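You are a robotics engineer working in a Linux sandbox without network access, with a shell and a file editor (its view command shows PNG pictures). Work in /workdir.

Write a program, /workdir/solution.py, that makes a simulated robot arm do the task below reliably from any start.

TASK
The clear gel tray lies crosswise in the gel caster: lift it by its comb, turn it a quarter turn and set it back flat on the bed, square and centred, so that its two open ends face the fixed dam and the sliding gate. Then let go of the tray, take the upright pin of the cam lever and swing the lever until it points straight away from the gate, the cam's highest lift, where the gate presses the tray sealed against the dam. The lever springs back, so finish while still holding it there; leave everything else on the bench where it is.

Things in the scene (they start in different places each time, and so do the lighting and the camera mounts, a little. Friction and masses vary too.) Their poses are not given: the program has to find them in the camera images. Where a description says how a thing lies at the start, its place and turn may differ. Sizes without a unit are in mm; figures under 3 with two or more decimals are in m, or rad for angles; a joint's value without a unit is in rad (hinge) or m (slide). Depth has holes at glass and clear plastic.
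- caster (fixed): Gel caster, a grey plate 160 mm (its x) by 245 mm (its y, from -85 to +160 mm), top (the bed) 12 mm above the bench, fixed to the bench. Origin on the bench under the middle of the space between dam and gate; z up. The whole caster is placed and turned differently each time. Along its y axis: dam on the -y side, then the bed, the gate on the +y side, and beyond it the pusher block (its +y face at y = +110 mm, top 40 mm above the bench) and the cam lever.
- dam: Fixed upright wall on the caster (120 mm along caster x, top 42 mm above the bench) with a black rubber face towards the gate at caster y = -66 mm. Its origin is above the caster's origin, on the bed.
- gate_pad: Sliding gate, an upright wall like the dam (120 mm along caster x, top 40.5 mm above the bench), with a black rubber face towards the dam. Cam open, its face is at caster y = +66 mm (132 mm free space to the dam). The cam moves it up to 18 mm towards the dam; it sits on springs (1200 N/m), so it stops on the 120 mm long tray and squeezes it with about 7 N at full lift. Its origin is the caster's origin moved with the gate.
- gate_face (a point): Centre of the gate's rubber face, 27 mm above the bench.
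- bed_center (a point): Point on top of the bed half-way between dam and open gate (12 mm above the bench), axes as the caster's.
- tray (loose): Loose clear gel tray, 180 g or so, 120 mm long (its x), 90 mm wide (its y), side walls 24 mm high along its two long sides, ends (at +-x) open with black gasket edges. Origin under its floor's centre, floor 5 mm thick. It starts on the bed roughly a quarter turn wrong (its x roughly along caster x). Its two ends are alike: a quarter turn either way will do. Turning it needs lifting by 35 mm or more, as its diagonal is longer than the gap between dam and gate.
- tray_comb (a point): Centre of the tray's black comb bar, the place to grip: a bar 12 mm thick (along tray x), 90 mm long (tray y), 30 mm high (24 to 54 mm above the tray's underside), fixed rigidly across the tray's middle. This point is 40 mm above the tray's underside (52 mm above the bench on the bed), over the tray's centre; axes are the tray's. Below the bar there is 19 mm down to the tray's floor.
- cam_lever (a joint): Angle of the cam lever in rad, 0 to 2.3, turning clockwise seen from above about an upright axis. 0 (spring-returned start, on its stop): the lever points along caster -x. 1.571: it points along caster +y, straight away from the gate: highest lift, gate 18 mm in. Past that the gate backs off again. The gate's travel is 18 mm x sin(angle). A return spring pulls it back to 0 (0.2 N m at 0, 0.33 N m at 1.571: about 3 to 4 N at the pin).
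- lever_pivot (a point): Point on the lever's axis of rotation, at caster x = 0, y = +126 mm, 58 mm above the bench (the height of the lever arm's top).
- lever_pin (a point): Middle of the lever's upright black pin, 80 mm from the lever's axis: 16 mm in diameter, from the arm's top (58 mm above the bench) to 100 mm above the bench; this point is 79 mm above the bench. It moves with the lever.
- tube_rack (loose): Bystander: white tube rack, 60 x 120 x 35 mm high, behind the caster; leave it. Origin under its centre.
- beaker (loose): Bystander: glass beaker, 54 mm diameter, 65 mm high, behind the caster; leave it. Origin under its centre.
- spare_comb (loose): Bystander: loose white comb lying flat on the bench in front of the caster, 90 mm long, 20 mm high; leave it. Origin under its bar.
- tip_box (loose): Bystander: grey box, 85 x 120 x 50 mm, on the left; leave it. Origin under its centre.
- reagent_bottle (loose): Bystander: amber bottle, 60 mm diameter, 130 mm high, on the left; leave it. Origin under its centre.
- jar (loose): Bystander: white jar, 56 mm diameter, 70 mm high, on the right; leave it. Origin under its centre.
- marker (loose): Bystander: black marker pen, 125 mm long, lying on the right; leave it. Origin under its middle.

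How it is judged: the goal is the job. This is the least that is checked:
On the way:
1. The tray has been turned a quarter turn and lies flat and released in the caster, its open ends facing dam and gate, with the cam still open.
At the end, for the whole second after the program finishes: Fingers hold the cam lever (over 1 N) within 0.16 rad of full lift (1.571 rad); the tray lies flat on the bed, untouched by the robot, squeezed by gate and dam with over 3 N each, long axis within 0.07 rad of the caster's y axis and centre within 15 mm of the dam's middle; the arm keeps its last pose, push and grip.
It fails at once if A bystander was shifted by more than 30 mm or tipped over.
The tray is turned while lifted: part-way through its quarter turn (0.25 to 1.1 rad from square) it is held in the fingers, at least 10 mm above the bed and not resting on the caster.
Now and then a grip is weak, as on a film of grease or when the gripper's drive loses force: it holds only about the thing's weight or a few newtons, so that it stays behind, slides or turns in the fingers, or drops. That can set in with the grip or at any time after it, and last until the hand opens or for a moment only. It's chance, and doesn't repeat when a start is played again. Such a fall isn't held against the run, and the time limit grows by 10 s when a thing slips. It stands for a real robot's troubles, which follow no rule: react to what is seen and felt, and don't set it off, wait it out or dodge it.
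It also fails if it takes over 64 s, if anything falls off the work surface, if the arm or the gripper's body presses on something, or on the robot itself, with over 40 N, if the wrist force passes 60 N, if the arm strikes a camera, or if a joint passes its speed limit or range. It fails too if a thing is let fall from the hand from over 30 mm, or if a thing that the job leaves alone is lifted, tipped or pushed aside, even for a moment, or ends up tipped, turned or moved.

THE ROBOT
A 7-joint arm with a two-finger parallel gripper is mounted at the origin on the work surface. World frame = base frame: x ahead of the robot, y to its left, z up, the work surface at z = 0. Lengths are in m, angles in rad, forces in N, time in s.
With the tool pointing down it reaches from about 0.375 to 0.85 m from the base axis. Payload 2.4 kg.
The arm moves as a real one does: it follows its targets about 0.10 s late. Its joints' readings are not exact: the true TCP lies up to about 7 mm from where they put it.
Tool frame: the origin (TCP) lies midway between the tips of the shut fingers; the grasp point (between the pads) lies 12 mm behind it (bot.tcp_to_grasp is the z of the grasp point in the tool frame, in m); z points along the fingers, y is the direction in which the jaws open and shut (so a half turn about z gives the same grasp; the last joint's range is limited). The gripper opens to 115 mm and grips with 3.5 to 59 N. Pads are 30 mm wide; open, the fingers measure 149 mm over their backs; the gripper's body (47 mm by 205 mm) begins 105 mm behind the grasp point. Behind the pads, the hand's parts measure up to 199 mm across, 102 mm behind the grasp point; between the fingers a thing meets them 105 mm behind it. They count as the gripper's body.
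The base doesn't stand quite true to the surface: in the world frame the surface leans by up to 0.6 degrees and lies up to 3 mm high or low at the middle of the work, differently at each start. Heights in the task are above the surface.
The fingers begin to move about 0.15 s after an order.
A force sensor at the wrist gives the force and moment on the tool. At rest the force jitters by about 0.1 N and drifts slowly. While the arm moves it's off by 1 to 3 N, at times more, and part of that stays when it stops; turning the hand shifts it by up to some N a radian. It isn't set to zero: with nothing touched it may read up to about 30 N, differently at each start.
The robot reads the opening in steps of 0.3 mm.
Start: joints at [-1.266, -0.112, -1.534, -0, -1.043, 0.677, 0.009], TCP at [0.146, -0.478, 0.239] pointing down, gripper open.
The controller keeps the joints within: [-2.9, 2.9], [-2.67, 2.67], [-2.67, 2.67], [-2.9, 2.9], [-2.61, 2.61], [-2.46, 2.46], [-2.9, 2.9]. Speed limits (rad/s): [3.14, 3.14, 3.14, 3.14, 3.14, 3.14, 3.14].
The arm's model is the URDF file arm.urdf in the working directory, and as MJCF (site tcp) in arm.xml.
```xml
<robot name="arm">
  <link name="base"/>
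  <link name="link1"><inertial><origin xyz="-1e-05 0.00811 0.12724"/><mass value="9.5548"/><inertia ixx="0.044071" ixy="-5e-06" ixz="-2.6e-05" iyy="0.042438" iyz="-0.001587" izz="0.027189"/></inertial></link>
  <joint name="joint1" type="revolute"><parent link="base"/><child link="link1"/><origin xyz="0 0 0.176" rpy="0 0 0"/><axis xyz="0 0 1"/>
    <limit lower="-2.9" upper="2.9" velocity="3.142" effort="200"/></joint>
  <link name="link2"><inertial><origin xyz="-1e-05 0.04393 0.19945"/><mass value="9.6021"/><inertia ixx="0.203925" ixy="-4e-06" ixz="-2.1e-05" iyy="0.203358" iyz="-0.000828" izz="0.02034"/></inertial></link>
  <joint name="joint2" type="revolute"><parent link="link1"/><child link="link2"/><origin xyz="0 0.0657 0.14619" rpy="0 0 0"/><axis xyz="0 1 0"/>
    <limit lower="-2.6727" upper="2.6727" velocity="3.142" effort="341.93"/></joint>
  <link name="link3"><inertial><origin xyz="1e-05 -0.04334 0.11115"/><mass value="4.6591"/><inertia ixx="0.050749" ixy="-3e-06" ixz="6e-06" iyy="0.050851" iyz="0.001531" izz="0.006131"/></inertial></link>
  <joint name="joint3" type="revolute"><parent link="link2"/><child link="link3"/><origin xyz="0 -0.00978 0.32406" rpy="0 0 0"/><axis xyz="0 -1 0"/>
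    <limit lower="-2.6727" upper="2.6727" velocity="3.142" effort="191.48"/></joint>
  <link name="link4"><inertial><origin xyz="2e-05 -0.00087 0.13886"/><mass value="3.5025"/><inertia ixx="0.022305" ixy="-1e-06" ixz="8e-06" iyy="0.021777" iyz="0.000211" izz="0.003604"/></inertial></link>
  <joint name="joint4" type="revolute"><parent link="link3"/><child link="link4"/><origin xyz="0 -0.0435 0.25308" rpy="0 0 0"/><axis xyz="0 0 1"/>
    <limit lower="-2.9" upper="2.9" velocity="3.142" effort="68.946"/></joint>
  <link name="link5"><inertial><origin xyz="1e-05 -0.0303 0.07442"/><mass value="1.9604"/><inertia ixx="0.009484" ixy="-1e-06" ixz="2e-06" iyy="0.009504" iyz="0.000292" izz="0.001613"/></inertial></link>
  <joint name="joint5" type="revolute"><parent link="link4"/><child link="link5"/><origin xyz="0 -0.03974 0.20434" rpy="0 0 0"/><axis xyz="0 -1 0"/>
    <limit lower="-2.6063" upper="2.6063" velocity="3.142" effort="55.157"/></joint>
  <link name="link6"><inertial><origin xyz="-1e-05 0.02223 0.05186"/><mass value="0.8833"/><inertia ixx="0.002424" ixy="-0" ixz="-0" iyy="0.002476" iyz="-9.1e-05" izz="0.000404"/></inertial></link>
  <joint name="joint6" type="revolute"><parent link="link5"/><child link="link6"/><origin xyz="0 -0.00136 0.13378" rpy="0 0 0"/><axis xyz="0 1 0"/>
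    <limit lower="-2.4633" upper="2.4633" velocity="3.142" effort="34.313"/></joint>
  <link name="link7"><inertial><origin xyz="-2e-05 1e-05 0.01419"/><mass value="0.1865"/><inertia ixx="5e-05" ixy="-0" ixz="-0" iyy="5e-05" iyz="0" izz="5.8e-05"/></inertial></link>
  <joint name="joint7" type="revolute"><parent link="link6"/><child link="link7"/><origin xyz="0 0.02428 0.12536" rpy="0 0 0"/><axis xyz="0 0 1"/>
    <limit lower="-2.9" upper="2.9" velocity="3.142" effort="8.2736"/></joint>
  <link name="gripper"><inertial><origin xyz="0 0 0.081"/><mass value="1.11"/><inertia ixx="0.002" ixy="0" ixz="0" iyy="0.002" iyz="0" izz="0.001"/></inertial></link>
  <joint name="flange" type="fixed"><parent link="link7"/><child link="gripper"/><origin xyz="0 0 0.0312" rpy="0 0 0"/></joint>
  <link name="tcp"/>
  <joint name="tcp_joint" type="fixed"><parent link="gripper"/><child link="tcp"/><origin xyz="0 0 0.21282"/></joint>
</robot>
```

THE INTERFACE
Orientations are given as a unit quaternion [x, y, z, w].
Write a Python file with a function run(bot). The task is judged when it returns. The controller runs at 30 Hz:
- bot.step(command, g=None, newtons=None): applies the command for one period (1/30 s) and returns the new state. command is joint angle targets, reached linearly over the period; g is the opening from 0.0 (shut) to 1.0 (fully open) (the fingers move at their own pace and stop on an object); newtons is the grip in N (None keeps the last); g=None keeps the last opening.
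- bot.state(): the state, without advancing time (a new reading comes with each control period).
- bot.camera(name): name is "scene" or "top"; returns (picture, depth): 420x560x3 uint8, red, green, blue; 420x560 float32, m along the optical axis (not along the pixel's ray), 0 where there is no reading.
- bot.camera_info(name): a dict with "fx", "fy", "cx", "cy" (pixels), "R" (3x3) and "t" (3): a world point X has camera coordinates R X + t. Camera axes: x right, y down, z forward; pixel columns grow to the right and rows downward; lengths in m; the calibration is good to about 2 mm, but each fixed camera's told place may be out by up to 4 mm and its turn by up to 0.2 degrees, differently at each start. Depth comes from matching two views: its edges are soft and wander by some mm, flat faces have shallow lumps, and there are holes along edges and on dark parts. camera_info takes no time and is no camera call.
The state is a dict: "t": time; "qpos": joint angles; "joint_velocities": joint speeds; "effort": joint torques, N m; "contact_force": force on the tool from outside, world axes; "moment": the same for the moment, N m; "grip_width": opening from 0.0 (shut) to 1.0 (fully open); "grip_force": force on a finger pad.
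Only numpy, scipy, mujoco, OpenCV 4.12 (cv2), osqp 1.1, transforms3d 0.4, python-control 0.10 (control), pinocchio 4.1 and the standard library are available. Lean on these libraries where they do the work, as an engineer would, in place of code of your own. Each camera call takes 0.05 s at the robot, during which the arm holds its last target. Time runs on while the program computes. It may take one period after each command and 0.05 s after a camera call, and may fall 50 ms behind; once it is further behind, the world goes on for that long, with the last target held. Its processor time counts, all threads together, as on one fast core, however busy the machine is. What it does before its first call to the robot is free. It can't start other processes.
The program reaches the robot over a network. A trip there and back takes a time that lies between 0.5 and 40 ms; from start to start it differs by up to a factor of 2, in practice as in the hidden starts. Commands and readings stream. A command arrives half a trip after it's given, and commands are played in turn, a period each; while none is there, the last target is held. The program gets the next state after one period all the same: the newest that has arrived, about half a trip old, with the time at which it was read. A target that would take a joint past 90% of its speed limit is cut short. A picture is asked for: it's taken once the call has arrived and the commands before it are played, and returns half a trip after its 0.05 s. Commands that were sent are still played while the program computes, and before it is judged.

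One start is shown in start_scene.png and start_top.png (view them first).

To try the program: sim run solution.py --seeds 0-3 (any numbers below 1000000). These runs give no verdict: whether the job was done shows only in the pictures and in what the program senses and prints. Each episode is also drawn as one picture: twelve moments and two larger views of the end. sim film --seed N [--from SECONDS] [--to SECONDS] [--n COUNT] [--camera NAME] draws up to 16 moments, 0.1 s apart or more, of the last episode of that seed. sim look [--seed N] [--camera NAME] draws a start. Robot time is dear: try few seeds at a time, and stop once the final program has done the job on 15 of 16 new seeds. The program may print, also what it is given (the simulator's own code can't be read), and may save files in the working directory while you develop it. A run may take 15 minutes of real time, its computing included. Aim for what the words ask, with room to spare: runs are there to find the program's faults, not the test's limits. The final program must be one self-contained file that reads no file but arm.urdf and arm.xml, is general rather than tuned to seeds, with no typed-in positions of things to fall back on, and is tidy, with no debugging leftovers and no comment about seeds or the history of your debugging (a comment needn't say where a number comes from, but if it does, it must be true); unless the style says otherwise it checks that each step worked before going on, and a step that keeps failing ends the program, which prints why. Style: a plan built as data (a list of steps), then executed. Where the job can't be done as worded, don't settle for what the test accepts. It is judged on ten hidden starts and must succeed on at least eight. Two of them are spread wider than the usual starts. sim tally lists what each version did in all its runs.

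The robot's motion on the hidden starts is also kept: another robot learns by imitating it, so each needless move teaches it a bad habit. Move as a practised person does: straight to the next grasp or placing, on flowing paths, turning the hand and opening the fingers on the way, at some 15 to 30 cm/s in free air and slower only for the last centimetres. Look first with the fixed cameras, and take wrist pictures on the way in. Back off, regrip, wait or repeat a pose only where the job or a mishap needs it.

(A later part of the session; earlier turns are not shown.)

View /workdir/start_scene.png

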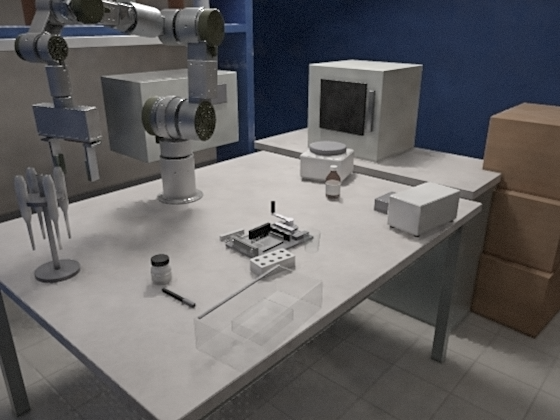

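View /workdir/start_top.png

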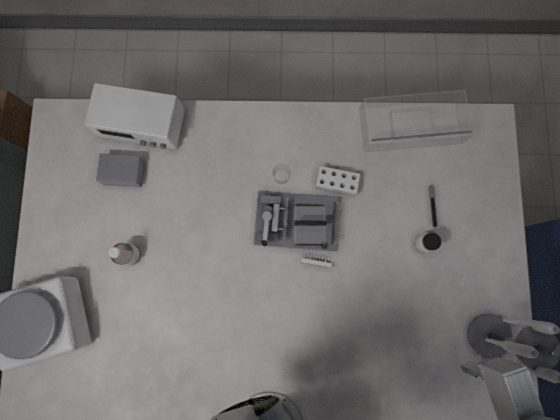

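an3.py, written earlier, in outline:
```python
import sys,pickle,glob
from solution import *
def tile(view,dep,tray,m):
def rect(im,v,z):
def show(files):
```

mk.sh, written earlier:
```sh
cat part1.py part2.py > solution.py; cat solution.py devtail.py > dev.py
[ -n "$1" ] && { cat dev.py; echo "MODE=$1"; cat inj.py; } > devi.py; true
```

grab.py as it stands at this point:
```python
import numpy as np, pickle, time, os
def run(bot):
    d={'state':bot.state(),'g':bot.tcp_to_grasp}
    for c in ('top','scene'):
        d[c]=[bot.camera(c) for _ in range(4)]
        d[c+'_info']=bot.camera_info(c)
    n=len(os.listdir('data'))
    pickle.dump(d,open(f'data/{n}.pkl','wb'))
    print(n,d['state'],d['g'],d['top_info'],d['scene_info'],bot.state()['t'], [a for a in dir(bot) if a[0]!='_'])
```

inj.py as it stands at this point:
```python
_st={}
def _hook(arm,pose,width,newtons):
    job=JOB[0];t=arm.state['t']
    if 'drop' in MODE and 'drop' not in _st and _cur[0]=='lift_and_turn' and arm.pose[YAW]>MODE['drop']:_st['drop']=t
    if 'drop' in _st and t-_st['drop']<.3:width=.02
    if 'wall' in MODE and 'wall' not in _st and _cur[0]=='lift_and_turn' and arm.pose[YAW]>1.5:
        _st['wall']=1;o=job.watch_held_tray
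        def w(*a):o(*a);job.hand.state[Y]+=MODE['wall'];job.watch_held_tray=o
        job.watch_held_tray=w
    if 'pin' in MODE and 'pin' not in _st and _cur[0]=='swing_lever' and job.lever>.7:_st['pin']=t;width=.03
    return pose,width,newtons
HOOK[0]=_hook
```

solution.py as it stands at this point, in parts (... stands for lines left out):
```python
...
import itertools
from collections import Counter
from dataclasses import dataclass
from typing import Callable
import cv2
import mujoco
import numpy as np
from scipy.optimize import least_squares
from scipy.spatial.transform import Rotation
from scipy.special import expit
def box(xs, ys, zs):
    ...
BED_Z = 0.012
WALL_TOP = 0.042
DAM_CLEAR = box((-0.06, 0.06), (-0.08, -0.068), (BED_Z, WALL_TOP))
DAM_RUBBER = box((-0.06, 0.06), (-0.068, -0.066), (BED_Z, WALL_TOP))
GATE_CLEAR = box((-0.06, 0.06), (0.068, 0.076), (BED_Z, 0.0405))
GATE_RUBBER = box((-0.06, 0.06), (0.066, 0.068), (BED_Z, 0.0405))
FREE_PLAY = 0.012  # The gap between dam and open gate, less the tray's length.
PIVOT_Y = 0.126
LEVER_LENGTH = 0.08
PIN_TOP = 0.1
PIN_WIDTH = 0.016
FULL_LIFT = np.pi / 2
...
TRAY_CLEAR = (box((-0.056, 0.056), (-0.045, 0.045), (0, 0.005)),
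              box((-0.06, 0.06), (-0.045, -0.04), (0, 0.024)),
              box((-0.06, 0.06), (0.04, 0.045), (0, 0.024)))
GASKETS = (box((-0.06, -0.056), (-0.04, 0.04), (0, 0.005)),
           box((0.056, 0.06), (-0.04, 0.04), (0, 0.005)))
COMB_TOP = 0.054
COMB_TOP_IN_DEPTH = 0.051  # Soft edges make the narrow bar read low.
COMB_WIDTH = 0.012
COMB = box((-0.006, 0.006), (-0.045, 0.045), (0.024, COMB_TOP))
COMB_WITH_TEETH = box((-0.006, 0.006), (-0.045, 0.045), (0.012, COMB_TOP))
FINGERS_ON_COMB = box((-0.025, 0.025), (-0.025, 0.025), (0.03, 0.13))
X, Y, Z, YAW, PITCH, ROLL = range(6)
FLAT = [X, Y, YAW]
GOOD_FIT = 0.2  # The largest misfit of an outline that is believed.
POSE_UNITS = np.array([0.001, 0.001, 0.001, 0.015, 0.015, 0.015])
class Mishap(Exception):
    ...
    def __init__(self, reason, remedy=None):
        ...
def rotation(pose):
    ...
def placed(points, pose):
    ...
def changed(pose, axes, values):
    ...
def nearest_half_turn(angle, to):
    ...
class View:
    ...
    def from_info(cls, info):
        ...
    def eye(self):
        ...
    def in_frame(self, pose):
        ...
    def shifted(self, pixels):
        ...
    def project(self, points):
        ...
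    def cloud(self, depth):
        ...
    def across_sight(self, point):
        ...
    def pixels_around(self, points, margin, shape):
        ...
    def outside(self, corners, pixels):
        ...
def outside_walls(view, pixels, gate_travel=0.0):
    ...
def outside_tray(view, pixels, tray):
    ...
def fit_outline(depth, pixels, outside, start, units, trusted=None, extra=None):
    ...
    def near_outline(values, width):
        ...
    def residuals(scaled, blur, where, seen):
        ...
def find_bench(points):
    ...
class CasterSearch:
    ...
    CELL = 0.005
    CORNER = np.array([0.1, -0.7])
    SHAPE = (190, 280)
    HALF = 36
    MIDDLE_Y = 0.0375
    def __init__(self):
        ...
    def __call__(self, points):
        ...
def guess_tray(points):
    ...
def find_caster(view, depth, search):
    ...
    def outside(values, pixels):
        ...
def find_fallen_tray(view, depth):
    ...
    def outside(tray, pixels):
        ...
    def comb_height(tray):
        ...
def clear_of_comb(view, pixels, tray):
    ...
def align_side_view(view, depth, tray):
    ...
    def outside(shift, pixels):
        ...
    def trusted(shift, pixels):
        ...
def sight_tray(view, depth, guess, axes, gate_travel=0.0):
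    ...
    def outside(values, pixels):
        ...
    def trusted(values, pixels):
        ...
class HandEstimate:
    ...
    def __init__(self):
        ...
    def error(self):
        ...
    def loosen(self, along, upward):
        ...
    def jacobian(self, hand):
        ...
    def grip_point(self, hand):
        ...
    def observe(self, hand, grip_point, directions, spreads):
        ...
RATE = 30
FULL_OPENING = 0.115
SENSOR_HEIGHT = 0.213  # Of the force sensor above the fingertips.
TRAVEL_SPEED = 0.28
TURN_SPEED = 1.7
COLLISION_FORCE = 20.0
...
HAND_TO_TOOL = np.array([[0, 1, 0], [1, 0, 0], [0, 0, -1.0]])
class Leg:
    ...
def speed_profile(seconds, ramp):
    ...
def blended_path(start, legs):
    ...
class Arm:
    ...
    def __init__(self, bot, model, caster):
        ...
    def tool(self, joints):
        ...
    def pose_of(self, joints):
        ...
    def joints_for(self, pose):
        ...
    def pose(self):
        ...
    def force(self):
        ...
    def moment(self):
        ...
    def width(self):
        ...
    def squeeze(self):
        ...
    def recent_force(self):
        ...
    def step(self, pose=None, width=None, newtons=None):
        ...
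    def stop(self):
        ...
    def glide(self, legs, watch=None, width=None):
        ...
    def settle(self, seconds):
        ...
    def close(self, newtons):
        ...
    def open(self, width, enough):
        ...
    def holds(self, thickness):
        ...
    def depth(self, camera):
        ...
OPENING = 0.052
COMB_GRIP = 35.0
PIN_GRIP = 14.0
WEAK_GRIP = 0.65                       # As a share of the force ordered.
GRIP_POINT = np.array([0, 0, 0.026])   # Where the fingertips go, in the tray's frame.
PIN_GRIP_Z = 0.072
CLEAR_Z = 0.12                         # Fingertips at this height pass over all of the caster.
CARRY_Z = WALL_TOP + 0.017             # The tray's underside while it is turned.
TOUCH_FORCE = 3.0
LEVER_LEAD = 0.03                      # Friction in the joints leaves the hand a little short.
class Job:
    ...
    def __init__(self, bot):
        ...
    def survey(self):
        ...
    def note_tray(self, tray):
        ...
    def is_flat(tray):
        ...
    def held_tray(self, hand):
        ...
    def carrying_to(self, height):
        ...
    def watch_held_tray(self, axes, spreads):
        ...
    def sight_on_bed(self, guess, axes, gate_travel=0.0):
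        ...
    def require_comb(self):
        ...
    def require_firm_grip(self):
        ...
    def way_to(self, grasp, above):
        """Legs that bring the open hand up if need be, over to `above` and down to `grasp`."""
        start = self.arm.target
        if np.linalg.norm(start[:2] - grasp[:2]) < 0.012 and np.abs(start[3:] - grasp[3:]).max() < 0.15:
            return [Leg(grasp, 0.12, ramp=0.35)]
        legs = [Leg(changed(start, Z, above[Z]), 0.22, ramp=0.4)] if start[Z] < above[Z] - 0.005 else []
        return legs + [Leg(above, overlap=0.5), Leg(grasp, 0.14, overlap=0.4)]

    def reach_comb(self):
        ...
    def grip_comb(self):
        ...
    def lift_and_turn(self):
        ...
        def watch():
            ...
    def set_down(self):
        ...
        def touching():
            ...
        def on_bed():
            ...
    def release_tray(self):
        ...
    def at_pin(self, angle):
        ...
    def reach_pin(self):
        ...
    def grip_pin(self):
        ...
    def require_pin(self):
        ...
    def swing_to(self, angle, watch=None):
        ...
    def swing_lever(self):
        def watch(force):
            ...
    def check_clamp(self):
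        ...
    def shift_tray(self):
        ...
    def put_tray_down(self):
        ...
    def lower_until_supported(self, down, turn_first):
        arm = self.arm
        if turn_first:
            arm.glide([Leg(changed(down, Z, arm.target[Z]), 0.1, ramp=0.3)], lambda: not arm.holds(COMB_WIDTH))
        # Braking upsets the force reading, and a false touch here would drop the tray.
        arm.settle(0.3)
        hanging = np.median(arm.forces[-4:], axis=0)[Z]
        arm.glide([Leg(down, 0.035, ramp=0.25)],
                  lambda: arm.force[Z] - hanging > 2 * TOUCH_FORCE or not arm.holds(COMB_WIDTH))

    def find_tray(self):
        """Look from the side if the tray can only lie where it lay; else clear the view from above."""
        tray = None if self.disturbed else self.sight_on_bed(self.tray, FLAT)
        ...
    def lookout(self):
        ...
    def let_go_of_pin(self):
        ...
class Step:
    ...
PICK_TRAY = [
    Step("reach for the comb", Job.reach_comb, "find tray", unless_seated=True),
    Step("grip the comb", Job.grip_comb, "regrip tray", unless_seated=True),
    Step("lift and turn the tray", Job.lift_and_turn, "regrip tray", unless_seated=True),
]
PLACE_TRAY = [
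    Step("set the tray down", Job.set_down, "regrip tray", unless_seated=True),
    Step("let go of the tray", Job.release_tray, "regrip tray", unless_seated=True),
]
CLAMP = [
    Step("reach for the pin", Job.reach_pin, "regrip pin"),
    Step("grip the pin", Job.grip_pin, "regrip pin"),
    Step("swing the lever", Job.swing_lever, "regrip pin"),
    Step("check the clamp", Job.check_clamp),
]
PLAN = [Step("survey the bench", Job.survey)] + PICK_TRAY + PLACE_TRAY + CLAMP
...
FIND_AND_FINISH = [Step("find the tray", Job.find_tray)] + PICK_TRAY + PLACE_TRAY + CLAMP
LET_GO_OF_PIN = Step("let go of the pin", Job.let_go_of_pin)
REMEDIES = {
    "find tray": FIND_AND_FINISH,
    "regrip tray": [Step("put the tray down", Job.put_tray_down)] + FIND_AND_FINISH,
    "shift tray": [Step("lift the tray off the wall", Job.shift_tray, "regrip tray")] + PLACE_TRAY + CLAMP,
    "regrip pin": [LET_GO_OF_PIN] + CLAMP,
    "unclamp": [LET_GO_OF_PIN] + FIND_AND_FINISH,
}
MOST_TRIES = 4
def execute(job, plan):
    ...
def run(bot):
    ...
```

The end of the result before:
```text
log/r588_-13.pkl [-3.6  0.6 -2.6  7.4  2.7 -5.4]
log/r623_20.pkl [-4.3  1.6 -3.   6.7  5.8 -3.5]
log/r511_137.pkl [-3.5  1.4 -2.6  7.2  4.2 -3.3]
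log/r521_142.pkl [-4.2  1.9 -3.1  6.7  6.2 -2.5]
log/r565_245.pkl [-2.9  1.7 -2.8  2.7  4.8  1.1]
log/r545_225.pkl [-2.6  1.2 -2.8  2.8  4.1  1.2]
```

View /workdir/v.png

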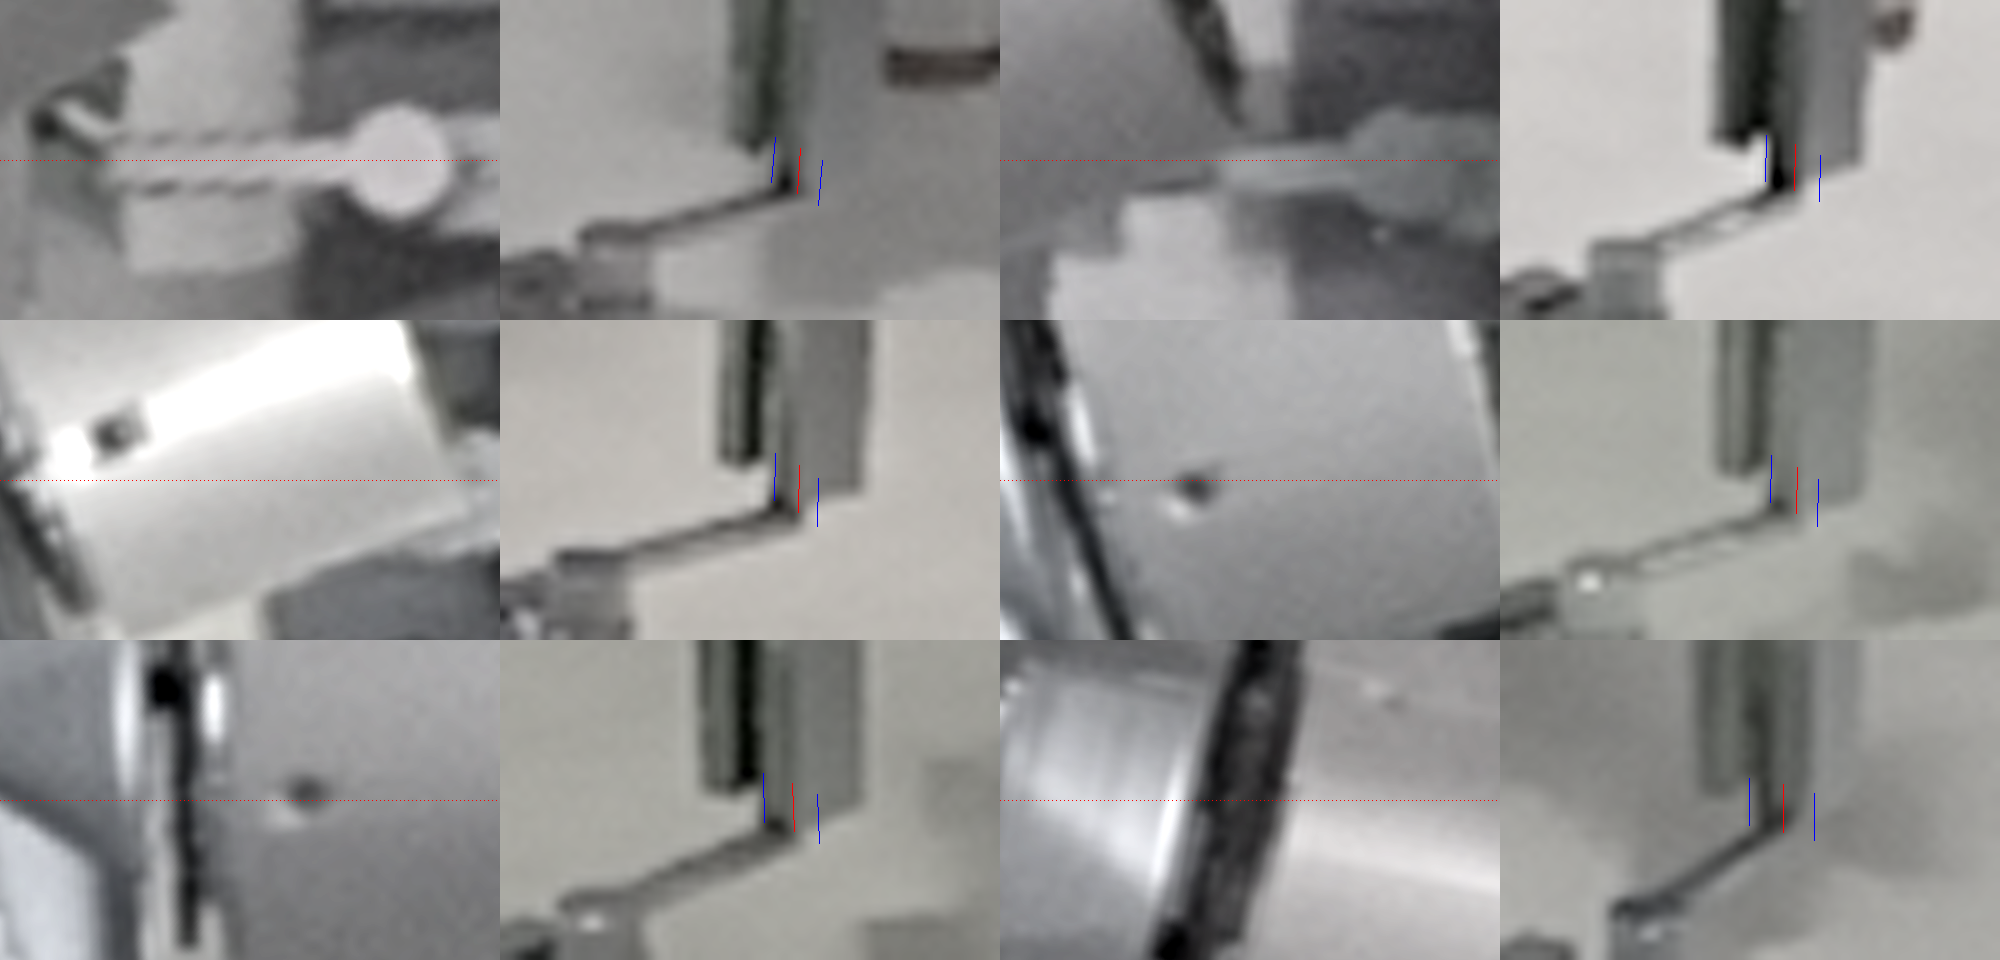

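```bash
cd /workdir; cat > t4.py <<'E'
from an3 import *
rng=np.random.default_rng(1);S=CasterSearch();worst=np.zeros(3)
for n in range(8):
    d=pickle.load(open(f'data/{n}.pkl','rb'));v=View.from_info(d['top_info']);c0,t0,_=find_caster(v,d['top'][0][1],S)
    for k in range(6):
        a=rng.uniform(-.9,.9);P=np.r_[0,0,0,a,0,0];P[:2]=c0[:2]-placed(np.r_[c0[:2]+rng.uniform(-.08,.08,2),0],P)[:2]
        c,t,m=find_caster(v.in_frame(P),d['top'][k%4][1],S);e=np.abs([np.linalg.norm(placed(c[:3],P)[:2]-c0[:2]),c[3]+a-c0[3],np.linalg.norm(t[:2]-t0[:2])])
        worst=np.maximum(worst,e)
        if e.max()>.004:print(n,k,e*1e3,m)
print('worst',worst*1e3)
class B:
    def __init__(s):s.q=np.array([-1.266,-.112,-1.534,0,-1.043,.677,.009]);s.Q=[s.q]
    def state(s):return dict(qpos=s.q,contact_force=np.zeros(3),moment=np.zeros(3),grip_width=.1,grip_force=0)
    def step(s,q,g=None,n=None):s.q=q.copy();s.Q.append(s.q);return s.state()
job=Job(None);vm=0;lim=0;clear=1;sp=0
for x,y,yaw in itertools.product((.44,.6,.76),(-.33,-.1,.12),(-.6,0,.6)):
    b=B();c=np.array([x,y,0,yaw,0,0]);job.arm=A=Arm(b,job.model,c);job.hand=HandEstimate()
    job.square=nearest_half_turn(np.pi/2,np.arctan2(y,x)+np.pi/2-yaw+np.pi/4);job.note_tray(np.array([0,0,.012,-.3,0,0]))
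    try:
        job.reach_comb();n1=len(b.Q);t=job.carrying_to(CARRY_Z);A.glide([Leg(changed(A.target,Z,t[Z]),.14),Leg(t,overlap=.33,ramp=.4)]);A.glide([Leg(job.carrying_to(.012))]);n2=len(b.Q);job.reach_pin();n3=len(b.Q);job.free_force=np.zeros(3);job.swing_to(1.6)
    except Mishap as e:print(x,y,yaw,e,A.target*1e3)
    Q=np.array(b.Q);vm=max(vm,abs(np.diff(Q,axis=0)).max()*30);lim=max(lim,(abs(Q)/job.model.jnt_range[:,1]).max())
    P=np.array([A.pose_of(q) for q in Q]);sp=max(sp,np.linalg.norm(np.diff(P[:,:3],axis=0),axis=1).max()*30)
print('joint speed',vm,'range',lim,'tcp speed',sp);print(P[n1-22:n1:2,:3].T*1e3);print(P[n2:n3:2,:3].T*1e3)
E
OMP_NUM_THREADS=1 python t4.py
cat > inj.py <<'E'
_st={}
_sq=Arm.squeeze.fget
Arm.squeeze=property(lambda a:_sq(a)*(.4 if _st.get('weak')==1 else 1))
def _hook(arm,pose,width,newtons):
    job=JOB[0];t=arm.state['t']
    if 'weak' not in _st and _cur[0]=='lift_and_turn' and arm.pose[Z]>.07 and abs(arm.pose[YAW]-job.picked_at[YAW])>=MODE['weak']:_st['weak']=1
    if _st.get('weak')==1 and arm.width>.02:_st['weak']=2
    if 'slip' not in _st and _cur[0]=='set_down' and _st.get('weak')==2:_st['slip']=1;job.hand.state[3]+=MODE['slip']
    return pose,width,newtons
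HOOK[0]=_hook
E
mv log/* old/; sh mk.sh "dict(weak=0,slip=.014)"; sim run devi.py --seeds 20;  sh mk.sh "dict(weak=.45,slip=0)"; sim run devi.py --seeds 21
```

```text
worst [0.2 1.9 0.3]
0.76 0.12 -0.6 the pose is out of the arm's reach [-21.6 203.   72.  272.9   0.    0. ]
joint speed 6.236781690620324 range 0.9079713319450022 tcp speed 0.28376941928822036
[[ -0.3  -0.   -0.   -0.   -0.   -0.   -0.   -0.   -0.   -0.    0. ]
 [ -0.1   0.    0.    0.    0.    0.    0.    0.    0.    0.    0. ]
 [103.6  94.9  85.8  76.7  67.6  58.7  50.6  44.2  40.3  38.5  38. ]]
[[ -0.   -0.   -0.   -0.   -0.2  -1.3  -4.4 -10.  -18.  -27.5 -37.5 -47.5 -57.3 -66.2 -73.1 -77.5 -79.4 -80.  -80.  -80.  -80.  -80.  -80.  -80. ]
 [  0.    0.    0.    0.    0.3   2.    6.9  16.   28.8  43.9  59.8  75.8  91.4 105.6 116.7 123.6 126.7 127.6 127.6 127.6 127.6 127.6 127.6 127.6]
 [ 38.1  39.2  43.4  52.   64.5  79.   93.5 106.  114.6 118.8 119.9 120.  120.  119.5 117.6 113.4 106.8  98.3  89.3  81.6  76.2  73.2  72.2  72. ]]
seed 20: ran (17.48 s, 0.29 s of it while the program computed)
  peaks (forces smoothed over 0.04 s; joint_speed as a share of its limit): {'wrist_N': 16.71, 'joint_speed': 0.55}
  printed:
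    0.46 survey est [0. 0. 0. 0.] w 114.9 sq 0.0 [ 552.9 -106.4   -1.1] yaw 0.02 [ -3.1  -3.5  12.  175.    0.    0. ]
       sight [ -2.2  -3.4  12.  175.5  -1.7  -1. ] -> [ -4.7  -3.3  12.  175.5  -1.7  -1. ] 0.072
    4.25 grip_comb est [-2.2 -0.4  0.3 -0.4] w 11.8 sq 35.0
    4.88 lift_and_turn est [-2.2 -0.4  0.3 -0.4] w 11.8 sq 14.0
    Could not lift and turn the tray: the grip on the comb is weak (14 N).
       sight [ -4.3  -3.7  12.  175.5   0.    0. ] -> [ -4.7  -3.8  12.  192.9   0.    0. ] 0.136
    7.31 find_tray est [-2.2 -0.4  0.3 -0.4] w 49.6 sq 0.0
       sight [ -5.1  -3.8  12.  192.8   0.2   0.1] -> [ -5.1  -3.4  12.  192.8   0.2   0.1] 0.102
    8.37 grip_comb est [-2.1 -0.2 -0.1  0.7] w 11.8 sq 34.9
       sight [   0.1   -0.2   61.7 1569.8    0.6   -2.4] -> [   1.8    2.3   61.7 1569.8    0.6   -2.5] 0.020
    10.17 lift_and_turn est [-2.5  2.  -2.4  0.8] w 11.8 sq 34.9
       sight [   1.    -0.1   26.4 1570.6    0.2   -2. ] -> [  19.8  -14.5   26.4 1570.6    0.2   -2. ] 0.148
    11.60 set_down est [-2.5  2.3 -2.7  4.1] w 11.8 sq 34.9 [   1.3    0.2   15.6 1570.6    0.2   -2. ]
       sight [   1.3    0.2   12.  1570.6    0.     0. ] -> [   0.2    0.2   12.  1581.8    0.     0. ] 0.051
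    14.12 grip_pin est [-2.5  2.3 -2.7  4.1] w 15.6 sq 14.0
    15.89 swing_lever est [-2.5  2.3 -2.7  4.1] w 15.6 sq 14.0 [2.3 3. ] [-4.6  5.4 13.3]
       sight [   0.2   -6.    12.  1570.8    0.     0. ] -> [   0.4   -6.    12.  1570.8    0.     0. ] 0.044
    The tray is turned and clamped; holding the lever at full lift.
    log/r552_106.pkl
seed 20 drawn, picture: /workdir/pics/film_27_20.png
1 run
seed 21: ran (23.12 s, 0.52 s of it while the program computed)
  peaks (forces smoothed over 0.04 s; joint_speed as a share of its limit): {'wrist_N': 15.08, 'joint_speed': 0.55}
  printed:
    0.47 survey est [0. 0. 0. 0.] w 114.9 sq 0.0 [547.7  -8.8   9.9] yaw -0.23 [   3.3    3.9   12.  -135.8    0.     0. ]
       sight [   4.1    3.8   12.  -135.7   -1.7    0.5] -> [  -0.9    4.7   12.  -135.7   -1.7    0.5] 0.087
    4.53 grip_comb est [-4.6  0.6 -0.3 -0.4] w 11.8 sq 35.0
    5.59 lift_and_turn est [-4.6  0.6 -0.3 -0.4] w 11.8 sq 14.0
    Could not lift and turn the tray: the grip on the comb is weak (14 N).
       fallen [   0.1    5.1   11.8 -137.3   -8.    32.8] 0.035
    10.90 find_tray est [-4.6  0.6 -0.3 -0.4] w 52.1 sq 0.0
       sight [   0.8    5.    12.  -137.3   -1.3    0.4] -> [   0.1    4.7   12.  -137.3   -1.3    0.4] 0.106
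    13.69 grip_comb est [-5.1  0.7 -0.4 -0.4] w 11.8 sq 35.0
       sight [   0.9    2.8   60.6 1573.7   -0.8   -2.6] -> [  13.     5.2   60.6 1573.7   -0.8  -39.2] 0.053
    15.69 lift_and_turn est [-4.2  6.2 -6.1 -2.6] w 11.8 sq 35.0
    17.23 set_down est [-4.2  6.2 -6.1 -2.6] w 11.8 sq 35.0 [   0.5    0.2   10.1 1570.4   -0.4   -0.8]
       sight [   0.5    0.2   12.  1570.4    0.     0. ] -> [   3.5    0.2   12.  1556.5    0.     0. ] 0.041
    19.76 grip_pin est [-4.2  6.2 -6.1 -2.6] w 15.6 sq 14.0
    21.52 swing_lever est [-4.2  6.2 -6.1 -2.6] w 15.6 sq 14.0 [-2.  3.] [-2.3 -4.8 12.8]
       sight [   3.5   -6.    12.  1570.8    0.     0. ] -> [   3.7   -6.    12.  1570.8    0.     0. ] 0.023
    The tray is turned and clamped; holding the lever at full lift.
    log/r547_8.pkl
seed 21 drawn, picture: /workdir/pics/film_28_21.png
1 run
```

```bash
cd /workdir; python - <<'E'
s=open('part2.py').read()
def rep(a,b):
    global s
    assert a in s,a
    s=s.replace(a,b)
rep('''                  lambda: arm.force[Z] - hanging > 2 * TOUCH_FORCE or not arm.holds(COMB_WIDTH))
''','''                  lambda: arm.force[Z] - hanging > 2 * TOUCH_FORCE or not arm.holds(COMB_WIDTH))
        tray = self.held_tray(arm.target)
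        if arm.holds(COMB_WIDTH) and self.is_flat(tray):
            self.tray, self.disturbed = tray, False
''')
rep("Leg(grasp, 0.14, overlap=0.4)","Leg(grasp, 0.14, overlap=0.35)")
open('part2.py','w').write(s)
E
sh mk.sh; cat > t5.py <<'E'
from an3 import *
good=[];bad=[]
for fn in glob.glob('old/r*')+glob.glob('log/r*'):
    d=pickle.load(open(fn,'rb'))
    for v,dep,g,ax,res in d['pics']:
        p=res[0];seated=p[2]<.0125 and abs(p[3]-1.57)<.1
        if seated and abs(g[1]+.006)<1e-6:continue
        q=np.array([0,0,.012,np.pi/2,0,0]);r,m=sight_tray(View(**v),dep,q,[X,YAW])
        if seated:good.append(m)
        elif not(abs(p[2]-.0264)<.001):
            if abs(r[0])<.008 and abs(r[3]-1.57)<.07:bad.append((round(m,2),(p[2:]*1e3).round().tolist()))
print(np.sort(good)*100);print(sorted(bad)[:12])
E
OMP_NUM_THREADS=1 python t5.py; sed -i 's/(.44,.6,.76),(-.33,-.1,.12)/(.44,.6,.73),(-.33,-.1,.06)/; s/(-.6,0,.6)/(-.45,0,.45)/; s/range(8)/range(0)/' t4.py; python t4.py | head -3; sed -n '/^class Job/,$p' solution.py
```

```text
[0.  0.8 2.5 2.9 2.9 4.1 4.2 4.5 4.7 5.  5.1 5.2 5.5 6.6 7.  9.  9.2]
[(0.16, [12.0, -58.0, -2.0, 0.0]), (0.26, [12.0, 84.0, -2.0, -0.0]), (0.57, [62.0, 1569.0, 1.0, 2.0])]
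worst [0. 0. 0.]
joint speed 1.7591746346706303 range 0.8580867656791187 tcp speed 0.2837694192882256
[[ -0.   -0.   -0.   -0.   -0.   -0.   -0.   -0.   -0.   -0.    0. ]
class Job:
    """What is known about the scene, and the actions that the plan is made of."""

    def __init__(self, bot):
        self.bot = bot
        self.model = mujoco.MjModel.from_xml_path("arm.xml")
        self.search = CasterSearch()
        self.hand = HandEstimate()
        self.arm = self.top = self.side = None
        self.tray = None        # Where the tray last lay.
        self.square = None      # The yaw that the tray is to have.
        self.picked_at = None   # The hand's pose as it gripped the comb.
        self.roll = 0.0         # How far the tray has turned between the pads.
        self.disturbed = False  # Whether the tray may have come down other than where it lay.
        self.seated = False
        self.landing = None     # Side (+1: gate, -1: dam) on which the tray last met a wall.
        self.lever = 0.0        # The angle that the hand is sent to.
        self.give = np.zeros(2)  # How far the hand has yielded to the pin: outward, upward.
        self.free_force = None  # The force reading before the pin was gripped.

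    # Looking

    def survey(self):
        top, side = (View.from_info(self.bot.camera_info(name)) for name in ("top", "scene"))
        top_depth, side_depth = self.bot.camera("top")[1], self.bot.camera("scene")[1]
        caster, tray, misfit = find_caster(top, top_depth, self.search)
        if misfit > GOOD_FIT:
            raise Mishap("caster and tray are not to be made out from above")
        self.top = top.in_frame(caster)
        self.side, misfit = align_side_view(side.in_frame(caster), side_depth, tray)
        if misfit > 1.5 * GOOD_FIT:
            raise Mishap("caster and tray are not to be made out from the side")
        self.arm = Arm(self.bot, self.model, caster)
        # Of the two like ways to hold the hand, take the one that keeps the last joint mid-range.
        wrist_middle = np.arctan2(caster[Y], caster[X]) + np.pi / 2 - caster[YAW]
        self.square = nearest_half_turn(np.pi / 2, wrist_middle + np.pi / 4)
        self.note_tray(tray)

    def note_tray(self, tray):
        """Remember where the tray lies; of its two like ends, take the one that suits the wrist."""
        yaw = nearest_half_turn(tray[YAW], self.square - np.pi / 4)
        same_end = np.round(np.cos(yaw - tray[YAW]))
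        self.tray, self.disturbed = np.r_[tray[:3], yaw, same_end * tray[PITCH:]], False
        self.seated = self.is_flat(tray) and abs(yaw - self.square) < 0.07 and abs(tray[X]) < 0.008

    @staticmethod
    def is_flat(tray):
        return tray[Z] < BED_Z + 0.007 and np.hypot(*tray[PITCH:]) < 0.1

    def held_tray(self, hand):
        """The pose of the tray in the fingers, with the hand's joints at the given pose."""
        tray = np.r_[self.hand.grip_point(hand), hand[3:] + (0, 0, self.roll)]
        return changed(tray, [X, Y, Z], placed(-GRIP_POINT, tray))

    def carrying_to(self, height):
        """The hand's pose that has the tray level, square and centred at the given height."""
        hand = np.array([0, 0, 0, self.square, 0, -self.roll])
        return changed(hand, [X, Y, Z], (0, 0, height) - self.held_tray(hand)[:3])

    def watch_held_tray(self, axes, spreads):
        """Update the hand's estimate from the tray's outline; if that is unclear, touch must do."""
        depth = self.arm.depth("scene")
        hand = self.arm.pose
        tray, misfit = sight_tray(self.side, depth, self.held_tray(hand), axes)
        if misfit > GOOD_FIT:
            print("The held tray is not to be made out; going on by touch.")
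            return
        point = placed(GRIP_POINT, tray)
        self.hand.observe(hand, point, self.side.across_sight(point), spreads)
        if abs(tray[ROLL] - hand[ROLL]) > 0.08:
            self.roll = np.clip(tray[ROLL] - hand[ROLL], -0.45, 0.45)

    def sight_on_bed(self, guess, axes, gate_travel=0.0):
        """The tray's pose if the scene camera shows it flat on the bed near the guess."""
        guess = changed(guess, [Z, PITCH, ROLL], (BED_Z, 0, 0))
        tray, misfit = sight_tray(self.side, self.arm.depth("scene"), guess, axes, gate_travel)
        near = np.linalg.norm(tray[:2] - guess[:2]) < 0.014 and abs(tray[YAW] - guess[YAW]) < 0.2
        return tray if near and misfit < GOOD_FIT else None

    # Turning the tray

    def require_comb(self):
        if not self.arm.holds(COMB_WIDTH):
            raise Mishap("the comb is not between the fingers", "regrip tray")

    def require_firm_grip(self):
        self.require_comb()
        if self.arm.squeeze < WEAK_GRIP * COMB_GRIP:
            raise Mishap(f"the grip on the comb is weak ({self.arm.squeeze:.0f} N)", "regrip tray")

    def way_to(self, grasp, above):
        """Legs that bring the open hand up if need be, over to `above` and down to `grasp`."""
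        start = self.arm.target
        if np.linalg.norm(start[:2] - grasp[:2]) < 0.012 and np.abs(start[3:] - grasp[3:]).max() < 0.15:
            return [Leg(grasp, 0.12, ramp=0.35)]
        legs = [Leg(changed(start, Z, above[Z]), 0.22, ramp=0.4)] if start[Z] < above[Z] - 0.005 else []
        return legs + [Leg(above, overlap=0.5), Leg(grasp, 0.14, overlap=0.35)]

    def reach_comb(self):
        grasp = changed(self.tray, [X, Y, Z], placed(GRIP_POINT, self.tray)) - self.hand.error
        grasp[PITCH:] = np.clip(grasp[PITCH:], -0.45, 0.45)
        above = changed(grasp, [X, Y, Z], placed(np.array([0, 0, CLEAR_Z - BED_Z - GRIP_POINT[Z]]), grasp))
        self.arm.glide(self.way_to(grasp, above), width=OPENING)

    def grip_comb(self):
        self.picked_at, self.roll = self.arm.target, 0.0
        self.arm.close(COMB_GRIP)
        self.require_comb()
        flat = self.is_flat(self.tray)
        self.disturbed = not flat
        self.hand.loosen(0.03, 0.03)
        self.hand.observe(self.arm.pose, placed(GRIP_POINT, self.tray), rotation(self.tray).T[1:],
                          (0.0007, 0.0005) if flat else (0.0015, 0.003))
        self.watch_held_tray([X, Y], (0.0007, 0.0007) if flat else (0.0015, 0.0015))
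        self.tray = self.held_tray(self.arm.pose)
        self.require_firm_grip()

    def lift_and_turn(self):
        turned = self.carrying_to(CARRY_Z)
        lifted = changed(self.arm.target, [Z, PITCH, ROLL], (turned[Z], 0, 0))

        def watch():
            turned_by = abs(self.arm.pose[YAW] - self.picked_at[YAW])
            self.disturbed |= turned_by > 0.15
            # Early in the turn a weak grip is best put back; later, the bed is nearer ahead.
            if turned_by < 0.55:
                self.require_firm_grip()
            self.require_comb()

        self.hand.loosen(0.0007, 0.006)
        self.arm.glide([Leg(lifted, 0.14), Leg(turned, overlap=0.33, ramp=0.4)], watch)
        self.arm.settle(0.1)
        self.watch_held_tray([X, Y, ROLL], (0.001, 0.0015))
        self.require_comb()

    def set_down(self):
        arm = self.arm

        def touching():
            self.require_comb()
            return arm.force[Z] - arm.recent_force()[Z] > TOUCH_FORCE

        def on_bed():
            return self.held_tray(arm.pose)[Z] < BED_Z + 0.008

        force, moment = arm.force, arm.moment
        arm.glide([Leg(self.carrying_to(WALL_TOP + 0.008), 0.06, ramp=0.35),
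                   Leg(self.carrying_to(BED_Z + 0.003), 0.055, overlap=0.2, ramp=0.35),
                   Leg(self.carrying_to(BED_Z - 0.007), 0.016, overlap=0.3, ramp=0.25)], touching)
        if on_bed():
            return
        # An early touch: either the tray has slid down in the fingers, or it is on a wall.
        tipping = (arm.moment - moment)[X] - (SENSOR_HEIGHT + GRIP_POINT[Z]) * (arm.force - force)[Y]
        self.require_firm_grip()
        self.hand.loosen(0, 0.01)
        self.watch_held_tray([X, Y], (0.003, 0.0015))
        if not on_bed():
            self.landing = np.sign(tipping)
            raise Mishap("it met the " + ("gate" if self.landing > 0 else "dam"), "shift tray")

    def release_tray(self):
        expected, self.picked_at = self.held_tray(self.arm.pose), None
        self.arm.open(OPENING, COMB_WIDTH + 0.003)
        tray = self.sight_on_bed(expected, [X, YAW])
        if tray is not None:
            self.note_tray(tray)
        if not self.seated:
            raise Mishap("the tray does not lie flat, square and centred", "regrip tray")

    # Clamping it

    def at_pin(self, angle):
        """The hand's pose with the pin between its pads, which face along the pin's path."""
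        radius, height = self.give + (LEVER_LENGTH, PIN_GRIP_Z)
        x, y = -radius * np.cos(angle), PIVOT_Y + radius * np.sin(angle)
        return np.array([x, y, height, self.square - angle, 0, 0]) - self.hand.error

    def reach_pin(self):
        # Slightly ahead of the pin, so that the closing fingers do not press the lever on its stop.
        self.lever, self.give = 0.02, np.zeros(2)
        grasp = self.at_pin(self.lever)
        self.arm.glide(self.way_to(grasp, changed(grasp, Z, CLEAR_Z)), width=OPENING)

    def grip_pin(self):
        self.free_force = self.arm.force
        self.arm.close(PIN_GRIP)
        if not PIN_WIDTH - 0.005 < self.arm.width < OPENING - 0.005:
            raise Mishap("the pin is not between the fingers", "regrip pin")

    def require_pin(self):
        if not self.arm.holds(PIN_WIDTH) or self.arm.squeeze < 2:
            raise Mishap("the pin is not held", "regrip pin")

    def swing_to(self, angle, watch=None):
        """Take the pin round its arc, yielding in the directions in which it cannot move."""
        move = angle - self.lever
        for share in speed_profile(abs(move) / 1.4, 0.45):
            self.lever += share * move
            force = self.arm.force - self.free_force
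            bind = np.array([force[:2] @ (-np.cos(self.lever), np.sin(self.lever)), force[Z]])
            self.give += (0.00004, 0.000015) * (bind - np.clip(bind, -3, 3))
            self.give = np.clip(self.give, (-0.008, -0.003), (0.008, 0.003))
            self.arm.step(self.at_pin(self.lever))
            if watch:
                watch(force)

    def swing_lever(self):
        def watch(force):
            if np.linalg.norm(force) > 2 * COLLISION_FORCE:
                raise Mishap("the lever is jammed", "regrip pin")
            if self.lever > 0.4:
                self.require_pin()

        self.swing_to(FULL_LIFT + LEVER_LEAD, watch)
        self.arm.settle(0.2)

    def check_clamp(self):
        tray = self.sight_on_bed(changed(self.tray, [Y, YAW], (-FREE_PLAY / 2, self.square)), [X], FREE_PLAY)
        self.require_pin()
        pin = self.arm.pose + self.hand.error
        if abs(np.arctan2(pin[Y] - PIVOT_Y, -pin[X]) - FULL_LIFT) > 0.1:
            raise Mishap("the lever is not at full lift", "regrip pin")
        if tray is None:
            self.seated, self.disturbed = False, True
            raise Mishap("the tray does not lie flat between dam and gate", "unclamp")

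    # Putting things right

    def shift_tray(self):
        """The tray came down on a wall, so the hand is further that way than was thought."""
        self.hand.state[Y] += self.landing * 0.006
        self.arm.glide([Leg(changed(self.arm.target, Z, self.arm.target[Z] + 0.008), 0.06, ramp=0.25)])

    def put_tray_down(self):
        """Open the hand, having first set the tray down if it is still held."""
        arm = self.arm
        if self.picked_at is not None and arm.holds(COMB_WIDTH):
            turned_by = abs(arm.target[YAW] - self.picked_at[YAW])
            down = self.picked_at if turned_by < 1.0 else self.carrying_to(BED_Z)
            if arm.target[Z] > down[Z] + 0.002:
                self.lower_until_supported(down, turn_first=abs(down[YAW] - arm.target[YAW]) > 0.1)
        self.picked_at = None
        arm.open(OPENING, OPENING - 0.015)

    def lower_until_supported(self, down, turn_first):
        arm = self.arm
        if turn_first:
            arm.glide([Leg(changed(down, Z, arm.target[Z]), 0.1, ramp=0.3)], lambda: not arm.holds(COMB_WIDTH))
        # Braking upsets the force reading, and a false touch here would drop the tray.
        arm.settle(0.3)
        hanging = np.median(arm.forces[-4:], axis=0)[Z]
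        arm.glide([Leg(down, 0.035, ramp=0.25)],
                  lambda: arm.force[Z] - hanging > 2 * TOUCH_FORCE or not arm.holds(COMB_WIDTH))
        tray = self.held_tray(arm.target)
        if arm.holds(COMB_WIDTH) and self.is_flat(tray):
            self.tray, self.disturbed = tray, False

    def find_tray(self):
        """Look from the side if the tray can only lie where it lay; else clear the view from above."""
        tray = None if self.disturbed else self.sight_on_bed(self.tray, FLAT)
        if tray is None:
            start = self.arm.target
            up = changed(start, Z, max(start[Z], CLEAR_Z + 0.02))
            aside = changed(up, [X, Y, Z, PITCH, ROLL], (*self.lookout(), CLEAR_Z + 0.04, 0, 0))
            self.arm.glide([Leg(up, 0.2, ramp=0.35), Leg(aside, overlap=0.3)], width=OPENING)
            tray, misfit = find_fallen_tray(self.top, self.arm.depth("top"))
            if misfit > GOOD_FIT:
                raise Mishap("the tray is not to be made out from above")
            if self.is_flat(tray):
                tray = changed(tray, [Z, PITCH, ROLL], (BED_Z, 0, 0))
        self.note_tray(tray)

    def lookout(self):
        """A place for the hand, round the base from the caster, where the arm hides nothing of it."""
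        origin, eye = self.arm.origin, self.arm.origin + self.arm.axes @ self.top.eye
        bearing, eye_bearing = np.arctan2(origin[Y], origin[X]), np.arctan2(eye[Y], eye[X])
        side = 1 if bearing > eye_bearing else -1
        bearing = (bearing + eye_bearing) / 2 + side * 0.5
        place = 0.55 * np.array([np.cos(bearing), np.sin(bearing), 0]) + (0, 0, origin[Z])
        return ((place - origin) @ self.arm.axes)[:2]

    def let_go_of_pin(self):
        """Open the hand, having first eased the lever back if it is still held."""
        if self.arm.width > PIN_WIDTH - 0.005 and self.lever > 0.05:
            self.swing_to(0.02)
        missed = self.arm.width < PIN_WIDTH - 0.005
        self.arm.open(OPENING, OPENING - 0.015)
        if missed:
            self.arm.glide([Leg(changed(self.arm.target, Z, CLEAR_Z), 0.2, ramp=0.35)])


# -------------------------------------------------------------------------------------- the plan

@dataclass(frozen=True)
class Step:
    name: str
    action: Callable[[Job], None]
    remedy: str = None           # For a mishap that names none; without one, the step is repeated.
    unless_seated: bool = False  # Left out if the tray already lies as it should.


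PICK_TRAY = [
    Step("reach for the comb", Job.reach_comb, "find tray", unless_seated=True),
    Step("grip the comb", Job.grip_comb, "regrip tray", unless_seated=True),
    Step("lift and turn the tray", Job.lift_and_turn, "regrip tray", unless_seated=True),
]
PLACE_TRAY = [
    Step("set the tray down", Job.set_down, "regrip tray", unless_seated=True),
    Step("let go of the tray", Job.release_tray, "regrip tray", unless_seated=True),
]
CLAMP = [
    Step("reach for the pin", Job.reach_pin, "regrip pin"),
    Step("grip the pin", Job.grip_pin, "regrip pin"),
    Step("swing the lever", Job.swing_lever, "regrip pin"),
    Step("check the clamp", Job.check_clamp),
]
PLAN = [Step("survey the bench", Job.survey)] + PICK_TRAY + PLACE_TRAY + CLAMP

# After a mishap, one of these takes the place of what is left of the plan.
FIND_AND_FINISH = [Step("find the tray", Job.find_tray)] + PICK_TRAY + PLACE_TRAY + CLAMP
LET_GO_OF_PIN = Step("let go of the pin", Job.let_go_of_pin)
REMEDIES = {
    "find tray": FIND_AND_FINISH,
    "regrip tray": [Step("put the tray down", Job.put_tray_down)] + FIND_AND_FINISH,
    "shift tray": [Step("lift the tray off the wall", Job.shift_tray, "regrip tray")] + PLACE_TRAY + CLAMP,
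    "regrip pin": [LET_GO_OF_PIN] + CLAMP,
    "unclamp": [LET_GO_OF_PIN] + FIND_AND_FINISH,
}
MOST_TRIES = 4


def execute(job, plan):
    steps, failures = list(plan), Counter()
    while steps:
        step, *steps = steps
        if step.unless_seated and job.seated:
            continue
        try:
            step.action(job)
        except Mishap as mishap:
            failures[step.name] += 1
            print(f"Could not {step.name}: {mishap}.")
            if failures[step.name] == MOST_TRIES:
                print(f"Giving up: that step has failed {MOST_TRIES} times.")
                return
            remedy = mishap.remedy or step.remedy
            steps = REMEDIES[remedy] if remedy else [step] + steps
    print("The tray is turned and clamped; holding the lever at full lift.")


def run(bot):
    execute(Job(bot), PLAN)
```

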